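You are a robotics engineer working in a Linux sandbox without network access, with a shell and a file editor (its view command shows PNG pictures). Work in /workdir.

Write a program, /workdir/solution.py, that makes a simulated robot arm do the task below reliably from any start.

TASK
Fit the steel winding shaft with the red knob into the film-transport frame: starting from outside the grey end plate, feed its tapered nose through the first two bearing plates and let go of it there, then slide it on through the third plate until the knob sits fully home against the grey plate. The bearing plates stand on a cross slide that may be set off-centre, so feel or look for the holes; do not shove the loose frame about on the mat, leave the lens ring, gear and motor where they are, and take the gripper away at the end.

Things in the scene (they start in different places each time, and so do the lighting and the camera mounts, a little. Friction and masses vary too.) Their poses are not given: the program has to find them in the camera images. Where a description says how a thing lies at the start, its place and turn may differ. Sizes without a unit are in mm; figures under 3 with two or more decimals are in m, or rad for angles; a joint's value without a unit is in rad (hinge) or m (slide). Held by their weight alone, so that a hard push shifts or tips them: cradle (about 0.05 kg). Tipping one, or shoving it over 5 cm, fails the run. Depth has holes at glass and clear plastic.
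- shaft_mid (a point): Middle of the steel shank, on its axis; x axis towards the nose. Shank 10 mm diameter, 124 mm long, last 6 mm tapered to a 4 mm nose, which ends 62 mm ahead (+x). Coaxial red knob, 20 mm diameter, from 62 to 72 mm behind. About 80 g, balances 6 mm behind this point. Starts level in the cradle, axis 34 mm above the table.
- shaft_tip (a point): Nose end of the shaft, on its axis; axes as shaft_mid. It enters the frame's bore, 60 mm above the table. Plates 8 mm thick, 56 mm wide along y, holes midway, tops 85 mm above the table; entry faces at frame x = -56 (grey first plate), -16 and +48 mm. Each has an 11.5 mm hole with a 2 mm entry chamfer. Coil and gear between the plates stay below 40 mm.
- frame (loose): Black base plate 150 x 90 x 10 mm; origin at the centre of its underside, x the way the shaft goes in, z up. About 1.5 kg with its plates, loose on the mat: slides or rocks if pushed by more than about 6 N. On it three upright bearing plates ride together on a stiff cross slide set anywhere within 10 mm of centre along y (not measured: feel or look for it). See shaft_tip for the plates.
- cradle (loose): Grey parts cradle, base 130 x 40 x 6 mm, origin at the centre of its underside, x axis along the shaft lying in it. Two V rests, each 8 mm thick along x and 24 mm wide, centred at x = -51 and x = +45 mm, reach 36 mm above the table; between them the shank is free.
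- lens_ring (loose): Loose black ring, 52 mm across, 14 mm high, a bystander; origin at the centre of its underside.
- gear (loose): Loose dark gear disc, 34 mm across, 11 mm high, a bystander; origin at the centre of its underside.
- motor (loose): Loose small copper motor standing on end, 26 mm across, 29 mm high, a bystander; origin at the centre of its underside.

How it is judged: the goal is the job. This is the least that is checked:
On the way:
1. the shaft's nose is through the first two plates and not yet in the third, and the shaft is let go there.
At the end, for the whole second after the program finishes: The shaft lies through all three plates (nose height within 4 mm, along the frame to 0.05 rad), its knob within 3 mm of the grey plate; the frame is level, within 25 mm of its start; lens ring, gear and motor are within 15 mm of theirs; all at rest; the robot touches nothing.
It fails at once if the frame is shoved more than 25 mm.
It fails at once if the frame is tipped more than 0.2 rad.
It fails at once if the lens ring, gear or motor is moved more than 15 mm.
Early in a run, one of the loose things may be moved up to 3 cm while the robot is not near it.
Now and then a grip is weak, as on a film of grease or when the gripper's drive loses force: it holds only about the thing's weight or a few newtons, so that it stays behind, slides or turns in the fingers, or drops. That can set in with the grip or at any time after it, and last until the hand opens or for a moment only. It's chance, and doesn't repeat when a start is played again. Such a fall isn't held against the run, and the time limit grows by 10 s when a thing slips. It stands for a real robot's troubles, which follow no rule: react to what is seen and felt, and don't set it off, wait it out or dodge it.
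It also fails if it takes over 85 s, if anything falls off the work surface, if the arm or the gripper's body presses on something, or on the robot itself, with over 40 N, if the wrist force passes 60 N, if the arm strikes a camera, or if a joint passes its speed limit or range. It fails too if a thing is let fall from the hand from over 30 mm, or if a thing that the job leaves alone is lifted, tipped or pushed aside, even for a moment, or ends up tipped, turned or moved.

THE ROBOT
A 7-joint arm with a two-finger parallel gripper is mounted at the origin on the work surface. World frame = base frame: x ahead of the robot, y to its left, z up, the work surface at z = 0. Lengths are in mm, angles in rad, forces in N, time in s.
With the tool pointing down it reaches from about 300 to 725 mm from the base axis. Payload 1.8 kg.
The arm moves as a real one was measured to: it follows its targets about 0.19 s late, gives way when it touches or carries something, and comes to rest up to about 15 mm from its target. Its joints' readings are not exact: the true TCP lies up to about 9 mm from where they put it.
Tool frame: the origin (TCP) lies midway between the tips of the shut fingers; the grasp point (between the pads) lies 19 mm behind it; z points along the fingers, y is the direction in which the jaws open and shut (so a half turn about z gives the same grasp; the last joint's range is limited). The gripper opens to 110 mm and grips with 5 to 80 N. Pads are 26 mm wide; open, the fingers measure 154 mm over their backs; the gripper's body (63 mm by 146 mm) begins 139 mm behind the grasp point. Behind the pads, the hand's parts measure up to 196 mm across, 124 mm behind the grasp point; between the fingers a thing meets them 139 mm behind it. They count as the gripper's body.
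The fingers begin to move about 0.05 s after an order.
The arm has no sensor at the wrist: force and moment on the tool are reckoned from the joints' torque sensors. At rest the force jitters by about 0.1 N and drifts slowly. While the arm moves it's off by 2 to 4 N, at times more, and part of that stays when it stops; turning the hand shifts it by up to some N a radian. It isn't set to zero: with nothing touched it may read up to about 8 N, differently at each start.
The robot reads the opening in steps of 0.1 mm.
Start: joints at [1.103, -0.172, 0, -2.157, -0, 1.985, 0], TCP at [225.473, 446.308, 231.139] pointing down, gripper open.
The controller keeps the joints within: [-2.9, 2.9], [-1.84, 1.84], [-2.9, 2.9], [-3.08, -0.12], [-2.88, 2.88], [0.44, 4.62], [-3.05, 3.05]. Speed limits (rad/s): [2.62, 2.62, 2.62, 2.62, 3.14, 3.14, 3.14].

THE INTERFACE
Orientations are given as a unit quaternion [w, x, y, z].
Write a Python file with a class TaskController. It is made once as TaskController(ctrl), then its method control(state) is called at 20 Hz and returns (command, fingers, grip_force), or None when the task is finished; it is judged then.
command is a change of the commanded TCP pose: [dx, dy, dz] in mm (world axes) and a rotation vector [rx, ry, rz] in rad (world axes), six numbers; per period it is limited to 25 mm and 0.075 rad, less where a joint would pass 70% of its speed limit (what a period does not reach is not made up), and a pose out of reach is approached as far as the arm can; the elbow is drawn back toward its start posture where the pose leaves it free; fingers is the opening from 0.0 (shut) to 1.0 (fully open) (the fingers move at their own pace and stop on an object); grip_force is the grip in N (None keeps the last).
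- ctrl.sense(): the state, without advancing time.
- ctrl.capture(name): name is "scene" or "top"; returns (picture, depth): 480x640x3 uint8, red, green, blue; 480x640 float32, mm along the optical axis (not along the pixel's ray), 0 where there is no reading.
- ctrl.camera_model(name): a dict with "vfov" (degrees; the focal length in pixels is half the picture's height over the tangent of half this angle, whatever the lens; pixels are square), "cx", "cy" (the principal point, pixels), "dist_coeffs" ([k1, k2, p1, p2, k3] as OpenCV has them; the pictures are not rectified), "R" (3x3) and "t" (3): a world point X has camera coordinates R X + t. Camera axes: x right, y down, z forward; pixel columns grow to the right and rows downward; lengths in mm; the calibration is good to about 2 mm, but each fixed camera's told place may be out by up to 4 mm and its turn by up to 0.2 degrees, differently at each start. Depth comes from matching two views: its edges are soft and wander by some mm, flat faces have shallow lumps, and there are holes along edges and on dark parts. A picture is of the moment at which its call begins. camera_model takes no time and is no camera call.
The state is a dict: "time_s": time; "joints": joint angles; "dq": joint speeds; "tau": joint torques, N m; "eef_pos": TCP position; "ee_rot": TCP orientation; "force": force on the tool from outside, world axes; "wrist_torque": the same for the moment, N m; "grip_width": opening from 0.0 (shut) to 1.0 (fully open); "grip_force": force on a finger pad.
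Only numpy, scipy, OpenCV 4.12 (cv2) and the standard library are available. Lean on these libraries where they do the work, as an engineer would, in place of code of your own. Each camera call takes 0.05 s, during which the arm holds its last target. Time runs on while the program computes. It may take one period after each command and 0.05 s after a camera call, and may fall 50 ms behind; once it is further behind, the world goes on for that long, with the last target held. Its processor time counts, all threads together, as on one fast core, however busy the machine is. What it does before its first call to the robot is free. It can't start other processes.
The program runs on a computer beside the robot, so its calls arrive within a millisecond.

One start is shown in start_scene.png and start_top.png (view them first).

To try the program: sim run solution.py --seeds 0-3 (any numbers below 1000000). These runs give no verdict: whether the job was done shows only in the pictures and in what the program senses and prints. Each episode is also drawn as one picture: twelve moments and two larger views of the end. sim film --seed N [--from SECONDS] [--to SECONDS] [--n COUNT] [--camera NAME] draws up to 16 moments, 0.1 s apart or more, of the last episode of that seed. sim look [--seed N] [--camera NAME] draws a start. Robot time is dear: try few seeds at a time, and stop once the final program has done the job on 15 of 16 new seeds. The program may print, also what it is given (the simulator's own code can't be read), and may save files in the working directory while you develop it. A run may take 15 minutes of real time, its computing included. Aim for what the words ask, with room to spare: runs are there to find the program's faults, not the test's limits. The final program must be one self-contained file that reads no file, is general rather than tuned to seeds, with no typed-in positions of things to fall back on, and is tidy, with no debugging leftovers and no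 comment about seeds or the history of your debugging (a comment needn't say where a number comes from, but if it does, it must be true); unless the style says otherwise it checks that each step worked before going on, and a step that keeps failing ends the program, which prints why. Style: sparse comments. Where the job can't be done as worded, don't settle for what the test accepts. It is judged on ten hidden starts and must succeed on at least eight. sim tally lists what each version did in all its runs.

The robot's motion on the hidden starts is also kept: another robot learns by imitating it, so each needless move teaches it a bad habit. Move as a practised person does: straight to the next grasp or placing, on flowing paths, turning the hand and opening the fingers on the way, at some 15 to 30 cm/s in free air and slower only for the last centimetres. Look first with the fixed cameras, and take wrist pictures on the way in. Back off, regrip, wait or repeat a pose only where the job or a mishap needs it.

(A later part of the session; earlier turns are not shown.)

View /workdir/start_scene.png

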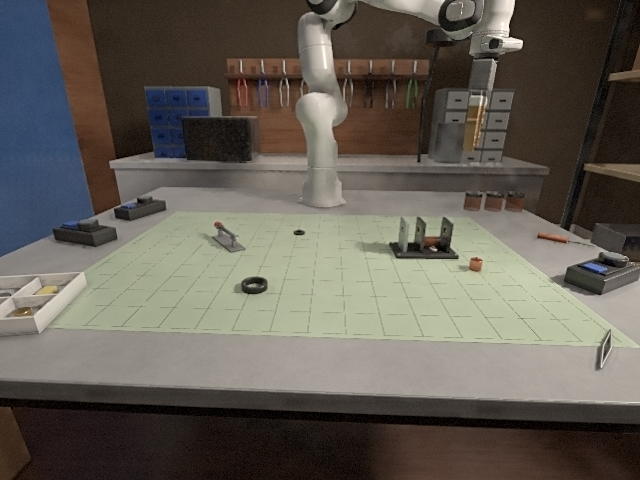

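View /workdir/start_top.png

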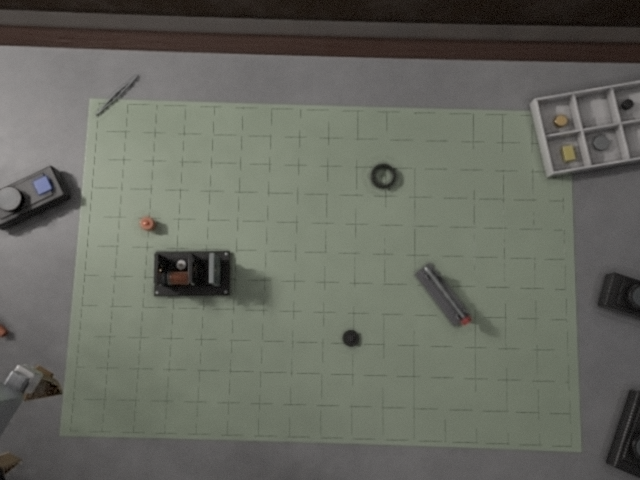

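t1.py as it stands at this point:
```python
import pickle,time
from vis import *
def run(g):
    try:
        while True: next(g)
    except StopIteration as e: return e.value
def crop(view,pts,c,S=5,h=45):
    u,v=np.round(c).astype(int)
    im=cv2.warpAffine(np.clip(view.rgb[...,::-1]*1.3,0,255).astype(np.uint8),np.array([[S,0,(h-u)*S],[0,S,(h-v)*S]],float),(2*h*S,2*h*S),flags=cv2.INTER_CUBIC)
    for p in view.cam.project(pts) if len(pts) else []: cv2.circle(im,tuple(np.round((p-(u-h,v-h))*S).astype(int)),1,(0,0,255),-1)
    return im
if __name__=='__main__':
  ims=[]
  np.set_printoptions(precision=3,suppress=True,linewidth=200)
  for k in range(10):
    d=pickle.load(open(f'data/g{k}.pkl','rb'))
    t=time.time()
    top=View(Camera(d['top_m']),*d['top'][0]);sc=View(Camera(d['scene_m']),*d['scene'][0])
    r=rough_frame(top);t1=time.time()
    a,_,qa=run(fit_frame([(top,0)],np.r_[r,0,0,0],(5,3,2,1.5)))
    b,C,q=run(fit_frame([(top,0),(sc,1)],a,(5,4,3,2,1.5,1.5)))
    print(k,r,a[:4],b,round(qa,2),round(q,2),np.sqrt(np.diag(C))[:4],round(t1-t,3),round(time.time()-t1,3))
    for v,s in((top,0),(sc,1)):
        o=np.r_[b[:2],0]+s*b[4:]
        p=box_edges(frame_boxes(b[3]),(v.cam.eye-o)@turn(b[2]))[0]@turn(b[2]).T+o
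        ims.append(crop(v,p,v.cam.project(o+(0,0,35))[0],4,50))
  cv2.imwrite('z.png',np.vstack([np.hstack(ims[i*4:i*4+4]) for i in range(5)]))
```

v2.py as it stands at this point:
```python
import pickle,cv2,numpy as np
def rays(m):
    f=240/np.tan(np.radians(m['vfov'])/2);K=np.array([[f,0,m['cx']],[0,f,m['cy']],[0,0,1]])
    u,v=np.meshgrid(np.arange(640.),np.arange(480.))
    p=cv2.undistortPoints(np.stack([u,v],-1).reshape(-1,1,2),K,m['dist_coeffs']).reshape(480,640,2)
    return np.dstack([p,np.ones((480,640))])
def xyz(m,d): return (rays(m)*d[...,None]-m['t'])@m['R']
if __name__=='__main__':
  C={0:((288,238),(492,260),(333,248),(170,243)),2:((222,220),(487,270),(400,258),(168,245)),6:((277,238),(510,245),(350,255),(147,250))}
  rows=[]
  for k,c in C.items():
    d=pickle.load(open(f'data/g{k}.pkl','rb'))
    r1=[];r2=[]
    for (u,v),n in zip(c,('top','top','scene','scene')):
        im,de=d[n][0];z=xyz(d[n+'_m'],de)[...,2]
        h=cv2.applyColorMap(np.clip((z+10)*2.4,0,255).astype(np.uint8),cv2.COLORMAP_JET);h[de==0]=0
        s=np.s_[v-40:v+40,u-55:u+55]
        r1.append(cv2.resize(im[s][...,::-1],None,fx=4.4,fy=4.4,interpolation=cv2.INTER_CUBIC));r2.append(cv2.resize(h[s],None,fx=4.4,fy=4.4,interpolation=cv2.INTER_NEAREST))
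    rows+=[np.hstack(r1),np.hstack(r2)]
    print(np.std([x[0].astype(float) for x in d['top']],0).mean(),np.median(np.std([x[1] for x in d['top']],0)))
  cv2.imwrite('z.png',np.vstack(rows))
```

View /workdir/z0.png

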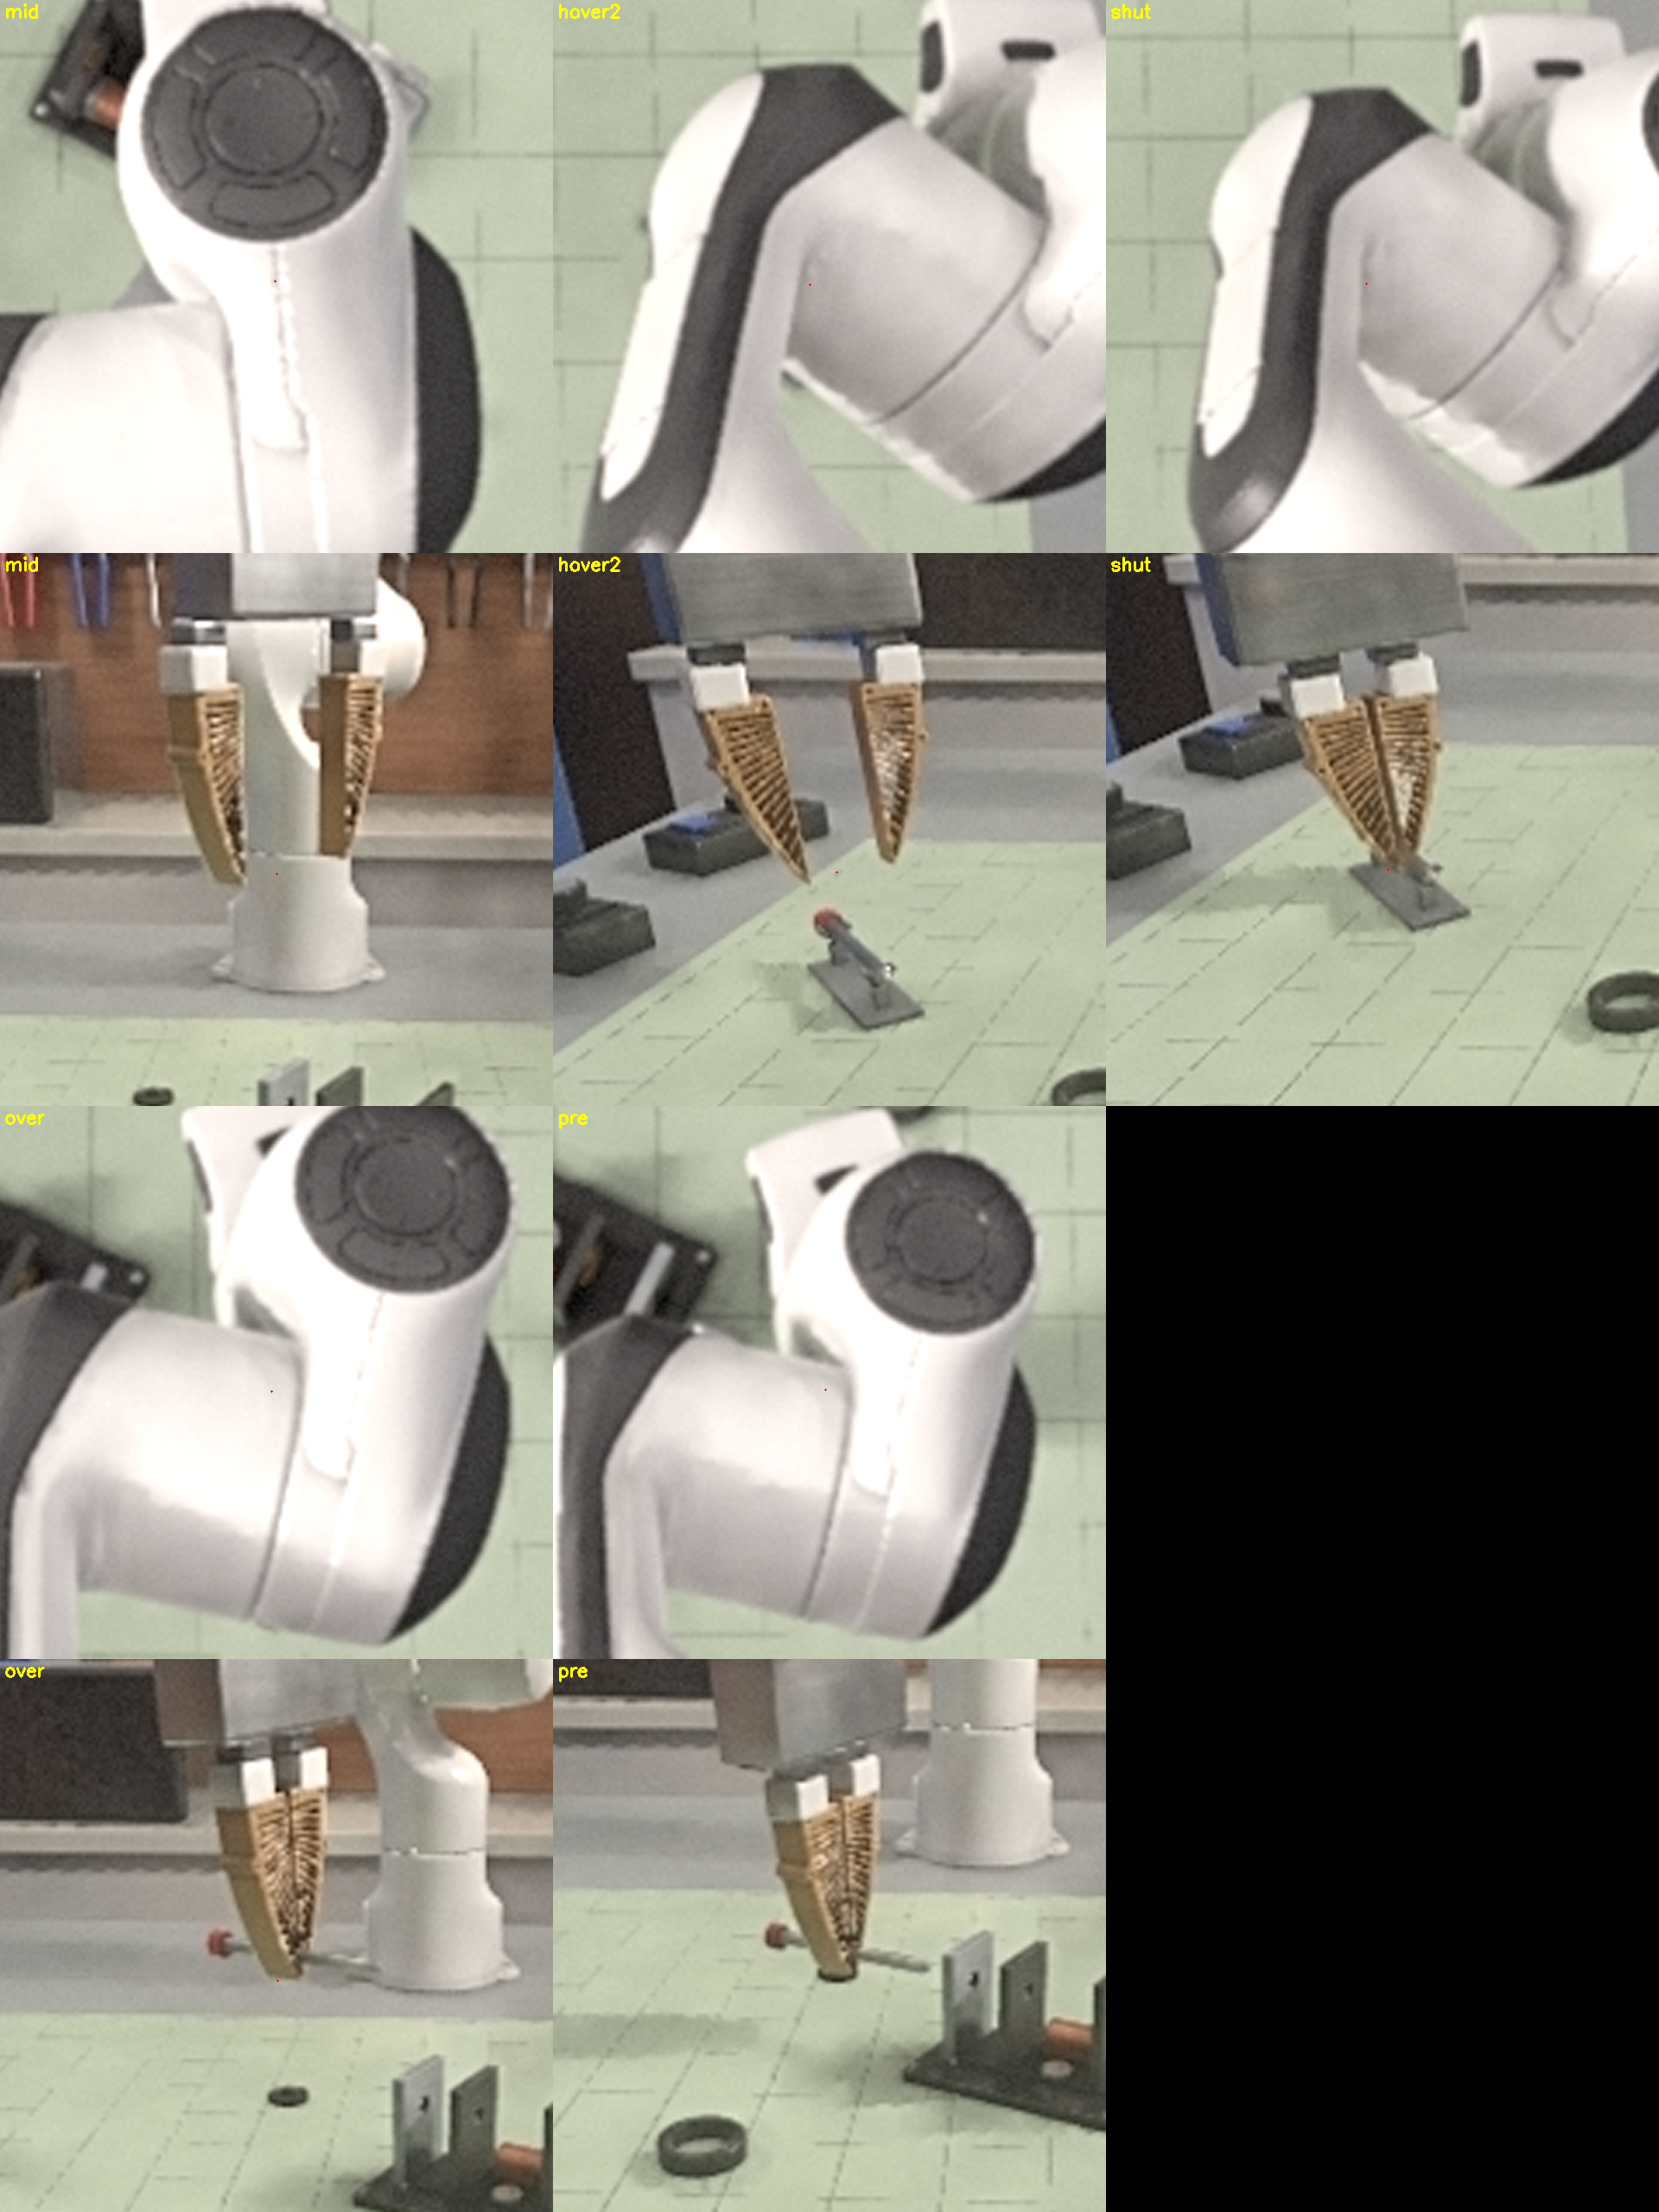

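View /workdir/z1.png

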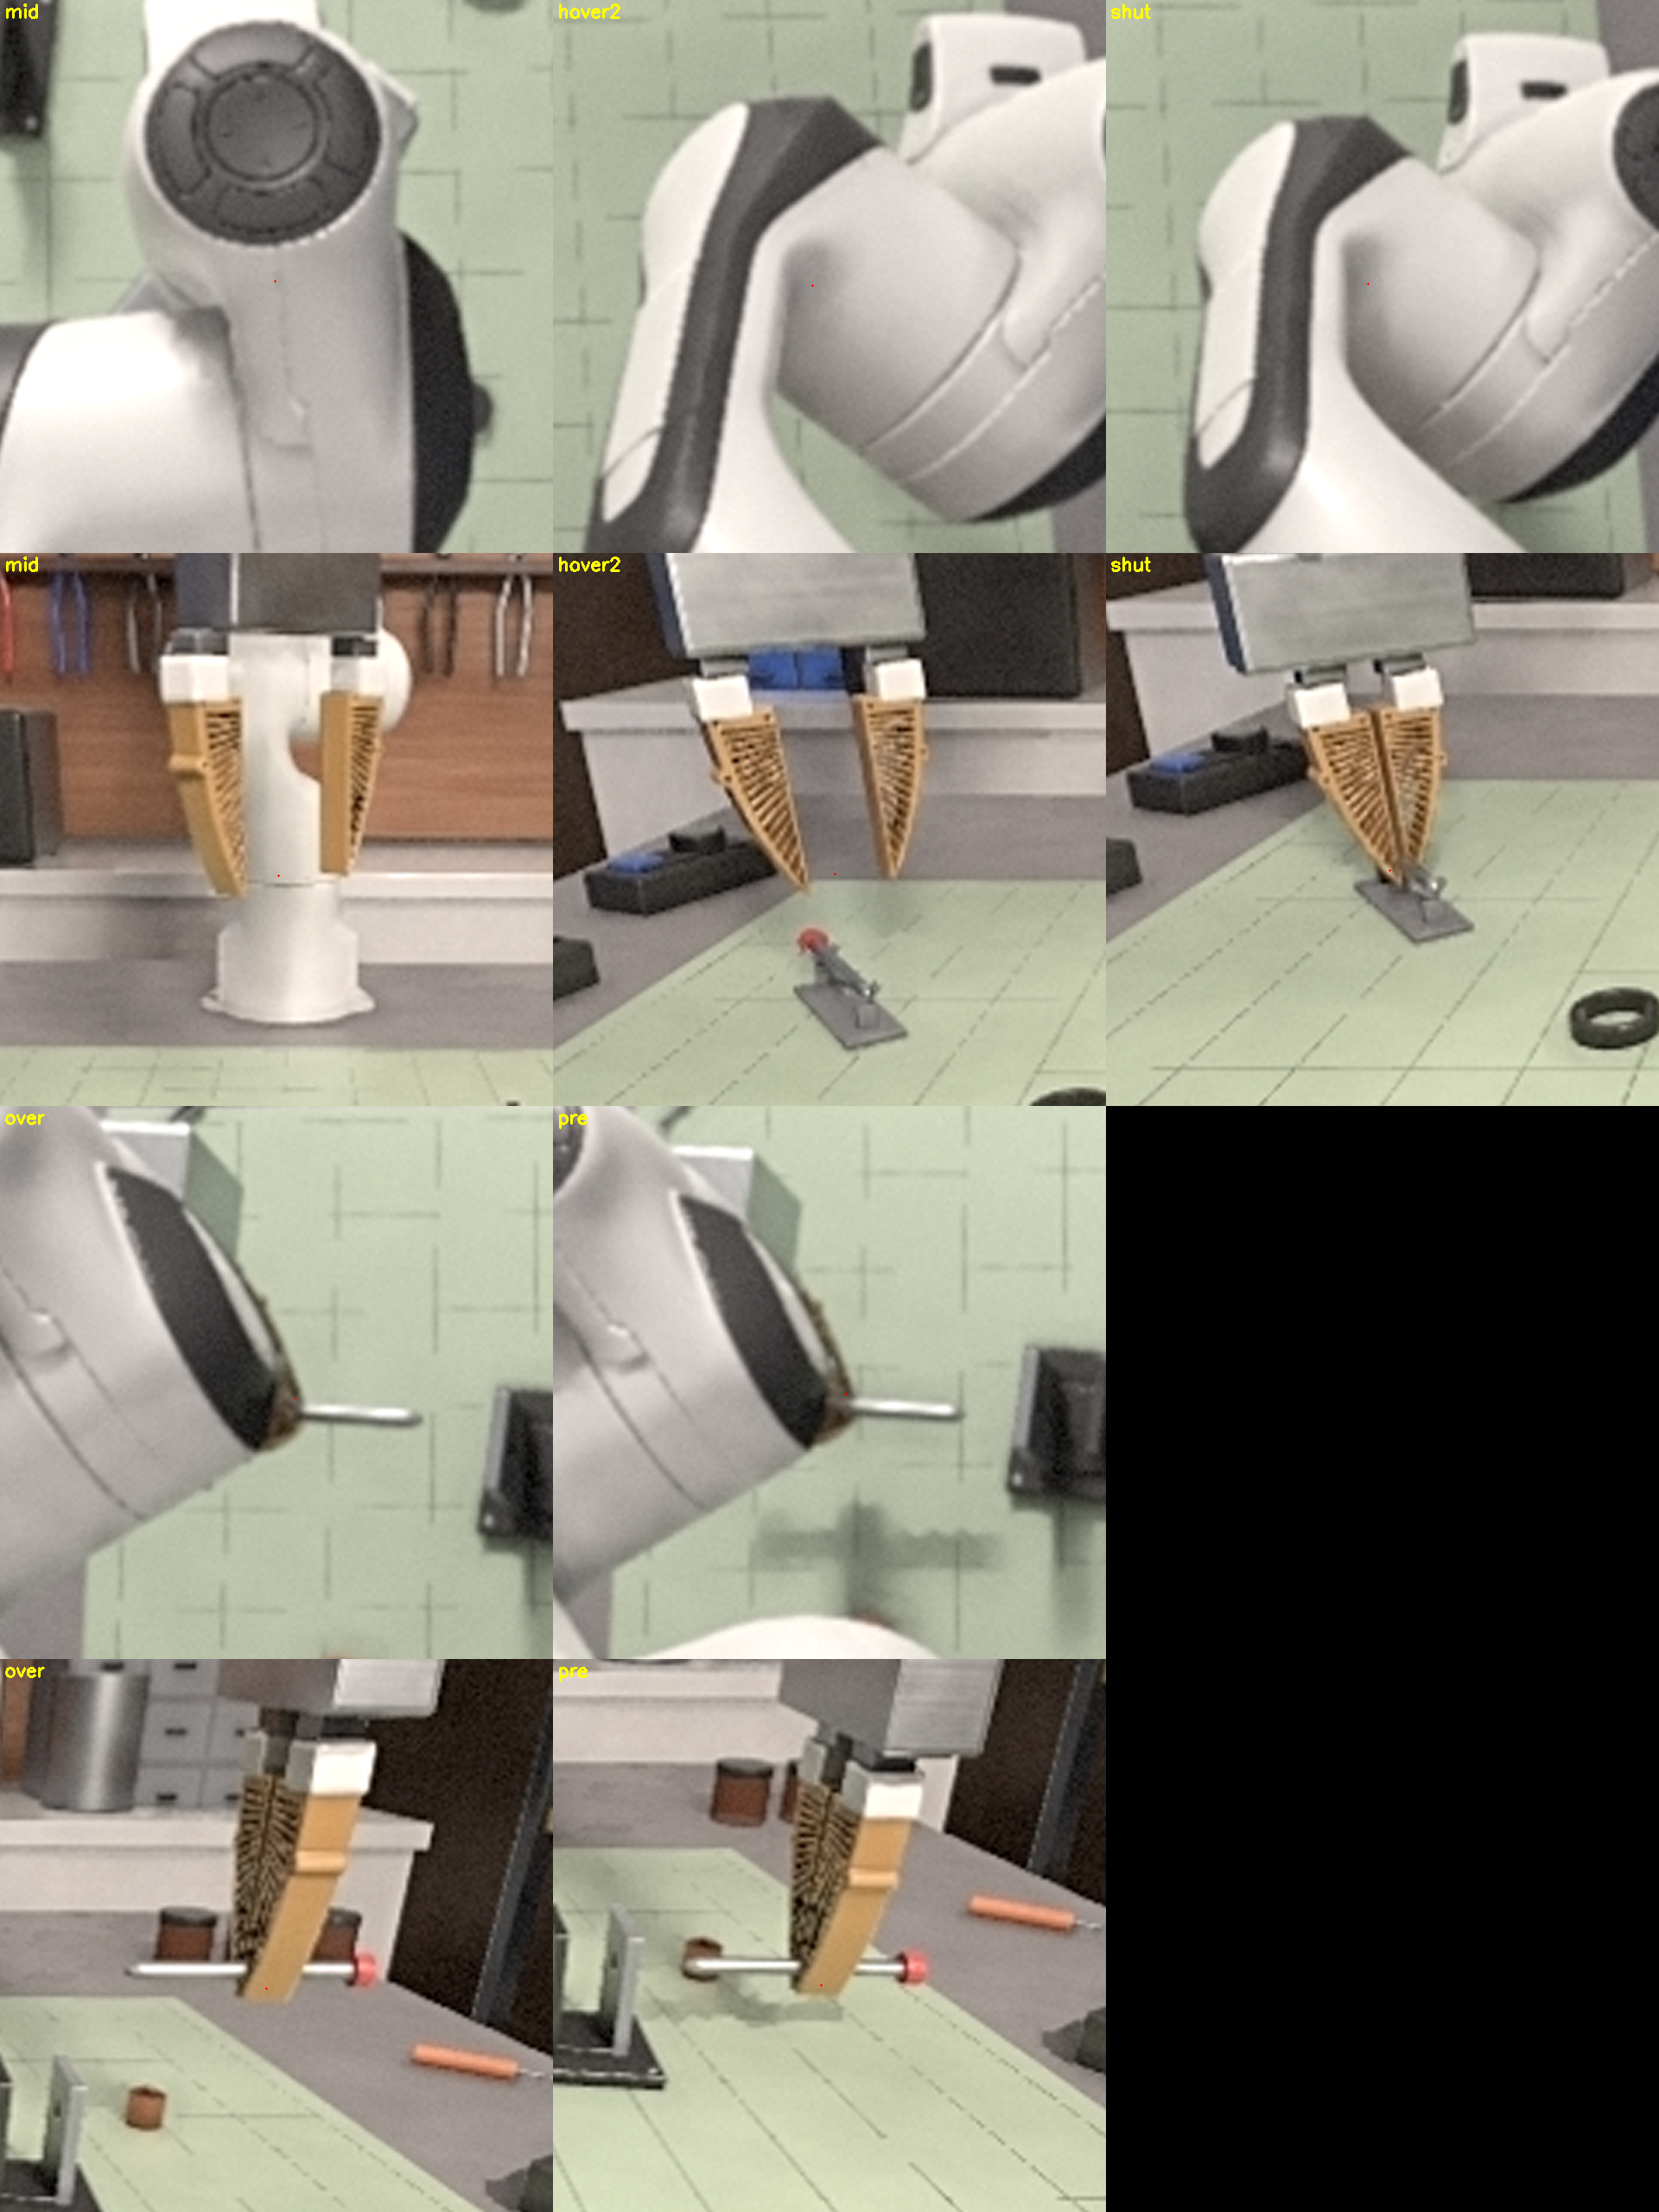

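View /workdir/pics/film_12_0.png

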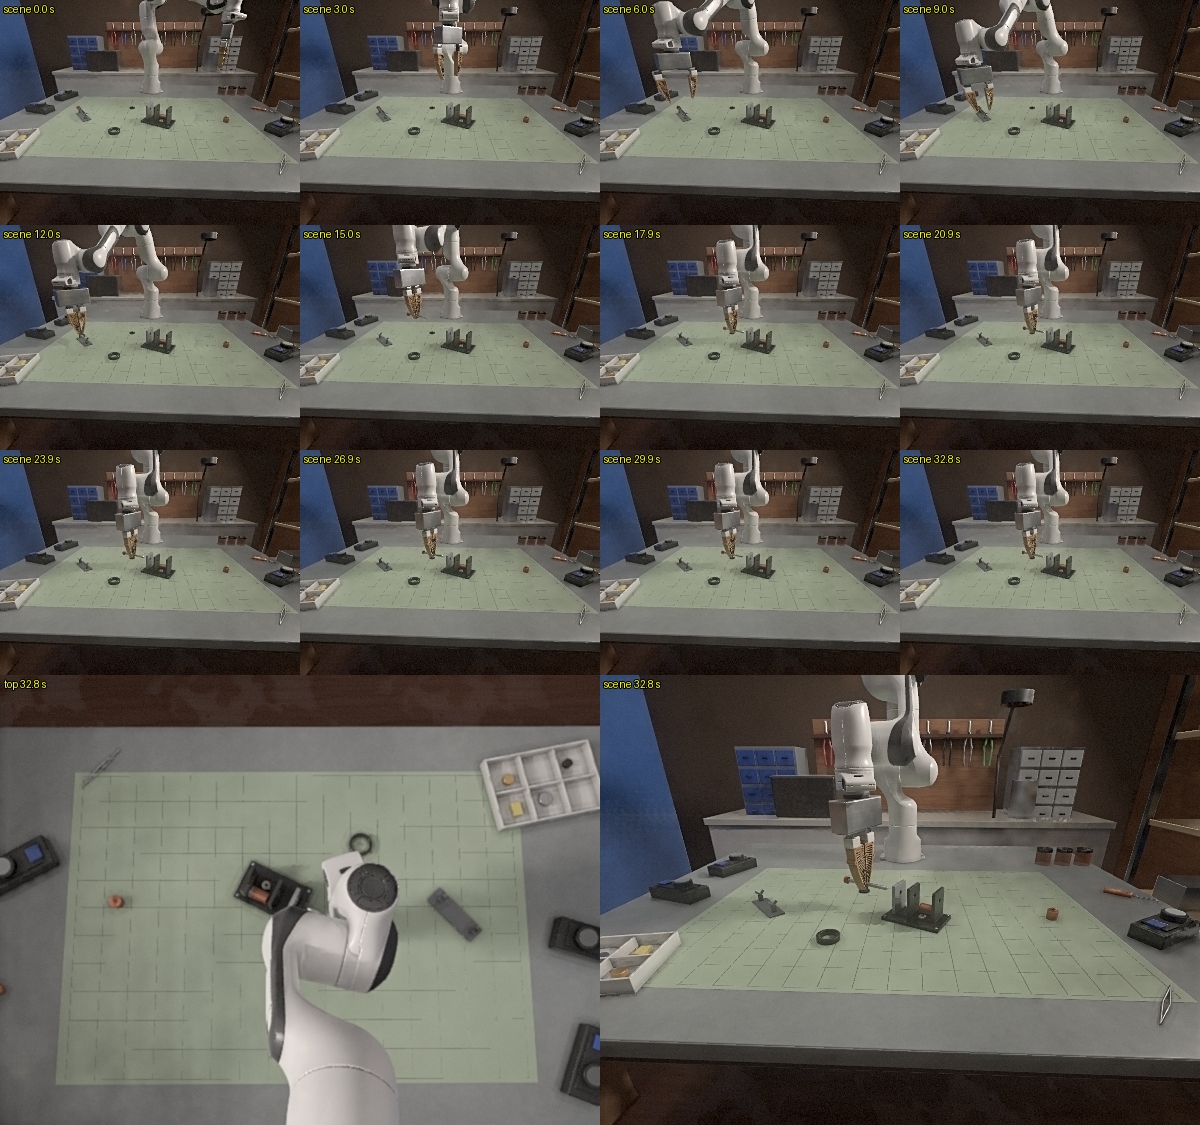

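```bash
cd /workdir; cat > kin.py <<'E'
import numpy as np
from scipy.spatial.transform import Rotation
DH=[(0,333,0),(0,0,-1),(0,316,1),(82.5,0,1),(-82.5,384,-1),(0,0,1),(88,0,1)]
def fk(q):
    T=np.eye(4);out=[]
    for (a,d,al),t in zip(DH,q):
        ca,sa=np.cos(al*np.pi/2),np.sin(al*np.pi/2);c,s=np.cos(t),np.sin(t)
        T=T@np.array([[c,-s,0,a],[s*ca,c*ca,-sa,-sa*d],[s*sa,c*sa,ca,ca*d],[0,0,0,1]]);out.append(T)
    return out
E
cat > t4.py <<'E'
from t1 import *
from kin import *
from v2 import rays
np.set_printoptions(precision=3,suppress=True,linewidth=200)
d=pickle.load(open('data/e0.pkl','rb'))
for st,*_ in d['log'][::100]:
    T=fk(st['joints'])[-1];print((st['eef_pos']-T[:3,3])@T[:3,:3],(Rotation.from_matrix(T[:3,:3]).inv()*Rotation.from_quat(st['ee_rot'],scalar_first=True)).as_rotvec(),st['joints'])
rows=[]
for k in (0,2,3):
  g=pickle.load(open(f'data/g{k}.pkl','rb'));r=[]
  for n,fr in(('scene',[0]),('scene',[1]),('top',[0,1,2,3])):
    m=g[n+'_m'];c=Camera(m);R=rays(m)@m['R'];t=-c.eye[2]/R[...,2]
    de=np.mean([np.where(g[n][i][1]>0,g[n][i][1],np.nan) for i in fr],0)
    e=de-t;print(k,n,[np.nanmedian(e[(abs(t-z)<30)&(abs(e)<40)]).round(1) for z in ((600,700,800,900,1000,1100) if n=='scene' else (1150,1200,1250))])
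    e=e-np.nanmedian(e[280:330,200:440])
    r.append(cv2.applyColorMap(np.clip(np.nan_to_num(e)*12+128,0,255).astype(np.uint8),cv2.COLORMAP_JET))
  rows.append(np.hstack(r))
r=[]
for k,tg in((0,'pre'),(0,'hover2'),(1,'pre')):
  d=pickle.load(open(f'data/e{k}.pkl','rb'))
  for tag,n,st,p in d['pics']:
    if tag==tg and n=='scene':
        c=Camera(d['m'][n]);u,v=c.project(st['eef_pos']+(0,0,100))[0].astype(int);z=(c.R@(st['eef_pos']+(0,0,100)-c.eye))[2]
        h=cv2.applyColorMap(np.clip((p[1]-z)*1.2+128,0,255).astype(np.uint8),cv2.COLORMAP_JET);h[p[1]==0]=0
        r.append(cv2.resize(h[v-80:v+80,u-106:u+107],(640,480),interpolation=cv2.INTER_NEAREST))
rows.append(np.hstack(r))
cv2.imwrite('z.png',np.vstack(rows))
E
python3 t4.py 2>&1 | grep -v Warn
```

View /workdir/z.png

```text
[ -0.   -0.  348.3] [ 0. -0.  0.] [ 1.103 -0.172 -0.    -2.156 -0.     1.985  0.   ]
[  0.   -0.  348.3] [0. 0. 0.] [-0.224  0.302 -0.407 -1.956  0.127  2.23  -1.445]
[  0.   -0.  348.3] [0. 0. 0.] [-0.556  0.421 -0.063 -1.947  0.051  2.359 -1.417]
[  0.   -0.  348.3] [ 0.  0. -0.] [-0.344 -0.059  0.139 -2.286  0.015  2.203 -1.325]
[  0.   -0.  348.3] [0. 0. 0.] [-0.224  0.067  0.038 -2.394  0.014  2.447 -1.313]
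[  0.   -0.  348.3] [0. 0. 0.] [-0.207  0.059  0.017 -2.389  0.014  2.447 -1.313]
[  0.   -0.  348.3] [ 0.  0. -0.] [-0.197  0.059  0.004 -2.391  0.014  2.447 -1.313]
0 scene [np.float64(-9.0), np.float64(-12.0), np.float64(-15.1), np.float64(-16.7), np.float64(-20.7), np.float64(-22.2)]
0 scene [np.float64(-9.0), np.float64(-11.9), np.float64(-14.3), np.float64(-17.6), np.float64(-21.0), np.float64(-21.7)]
0 top [np.float64(-7.4), np.float64(-7.9), np.float64(-8.2)]
2 scene [np.float64(1.7), np.float64(1.4), np.float64(2.8), np.float64(1.0), np.float64(1.2), np.float64(2.8)]
2 scene [np.float64(2.2), np.float64(0.9), np.float64(2.0), np.float64(1.5), np.float64(2.6), np.float64(1.1)]
2 top [np.float64(8.1), np.float64(8.7), np.float64(9.1)]
3 scene [np.float64(1.3), np.float64(0.7), np.float64(1.2), np.float64(1.9), np.float64(4.7), np.float64(1.6)]
3 scene [np.float64(1.1), np.float64(0.7), np.float64(1.2), np.float64(1.5), np.float64(3.6), np.float64(1.9)]
3 top [np.float64(3.9), np.float64(3.3), np.float64(2.6)]
```

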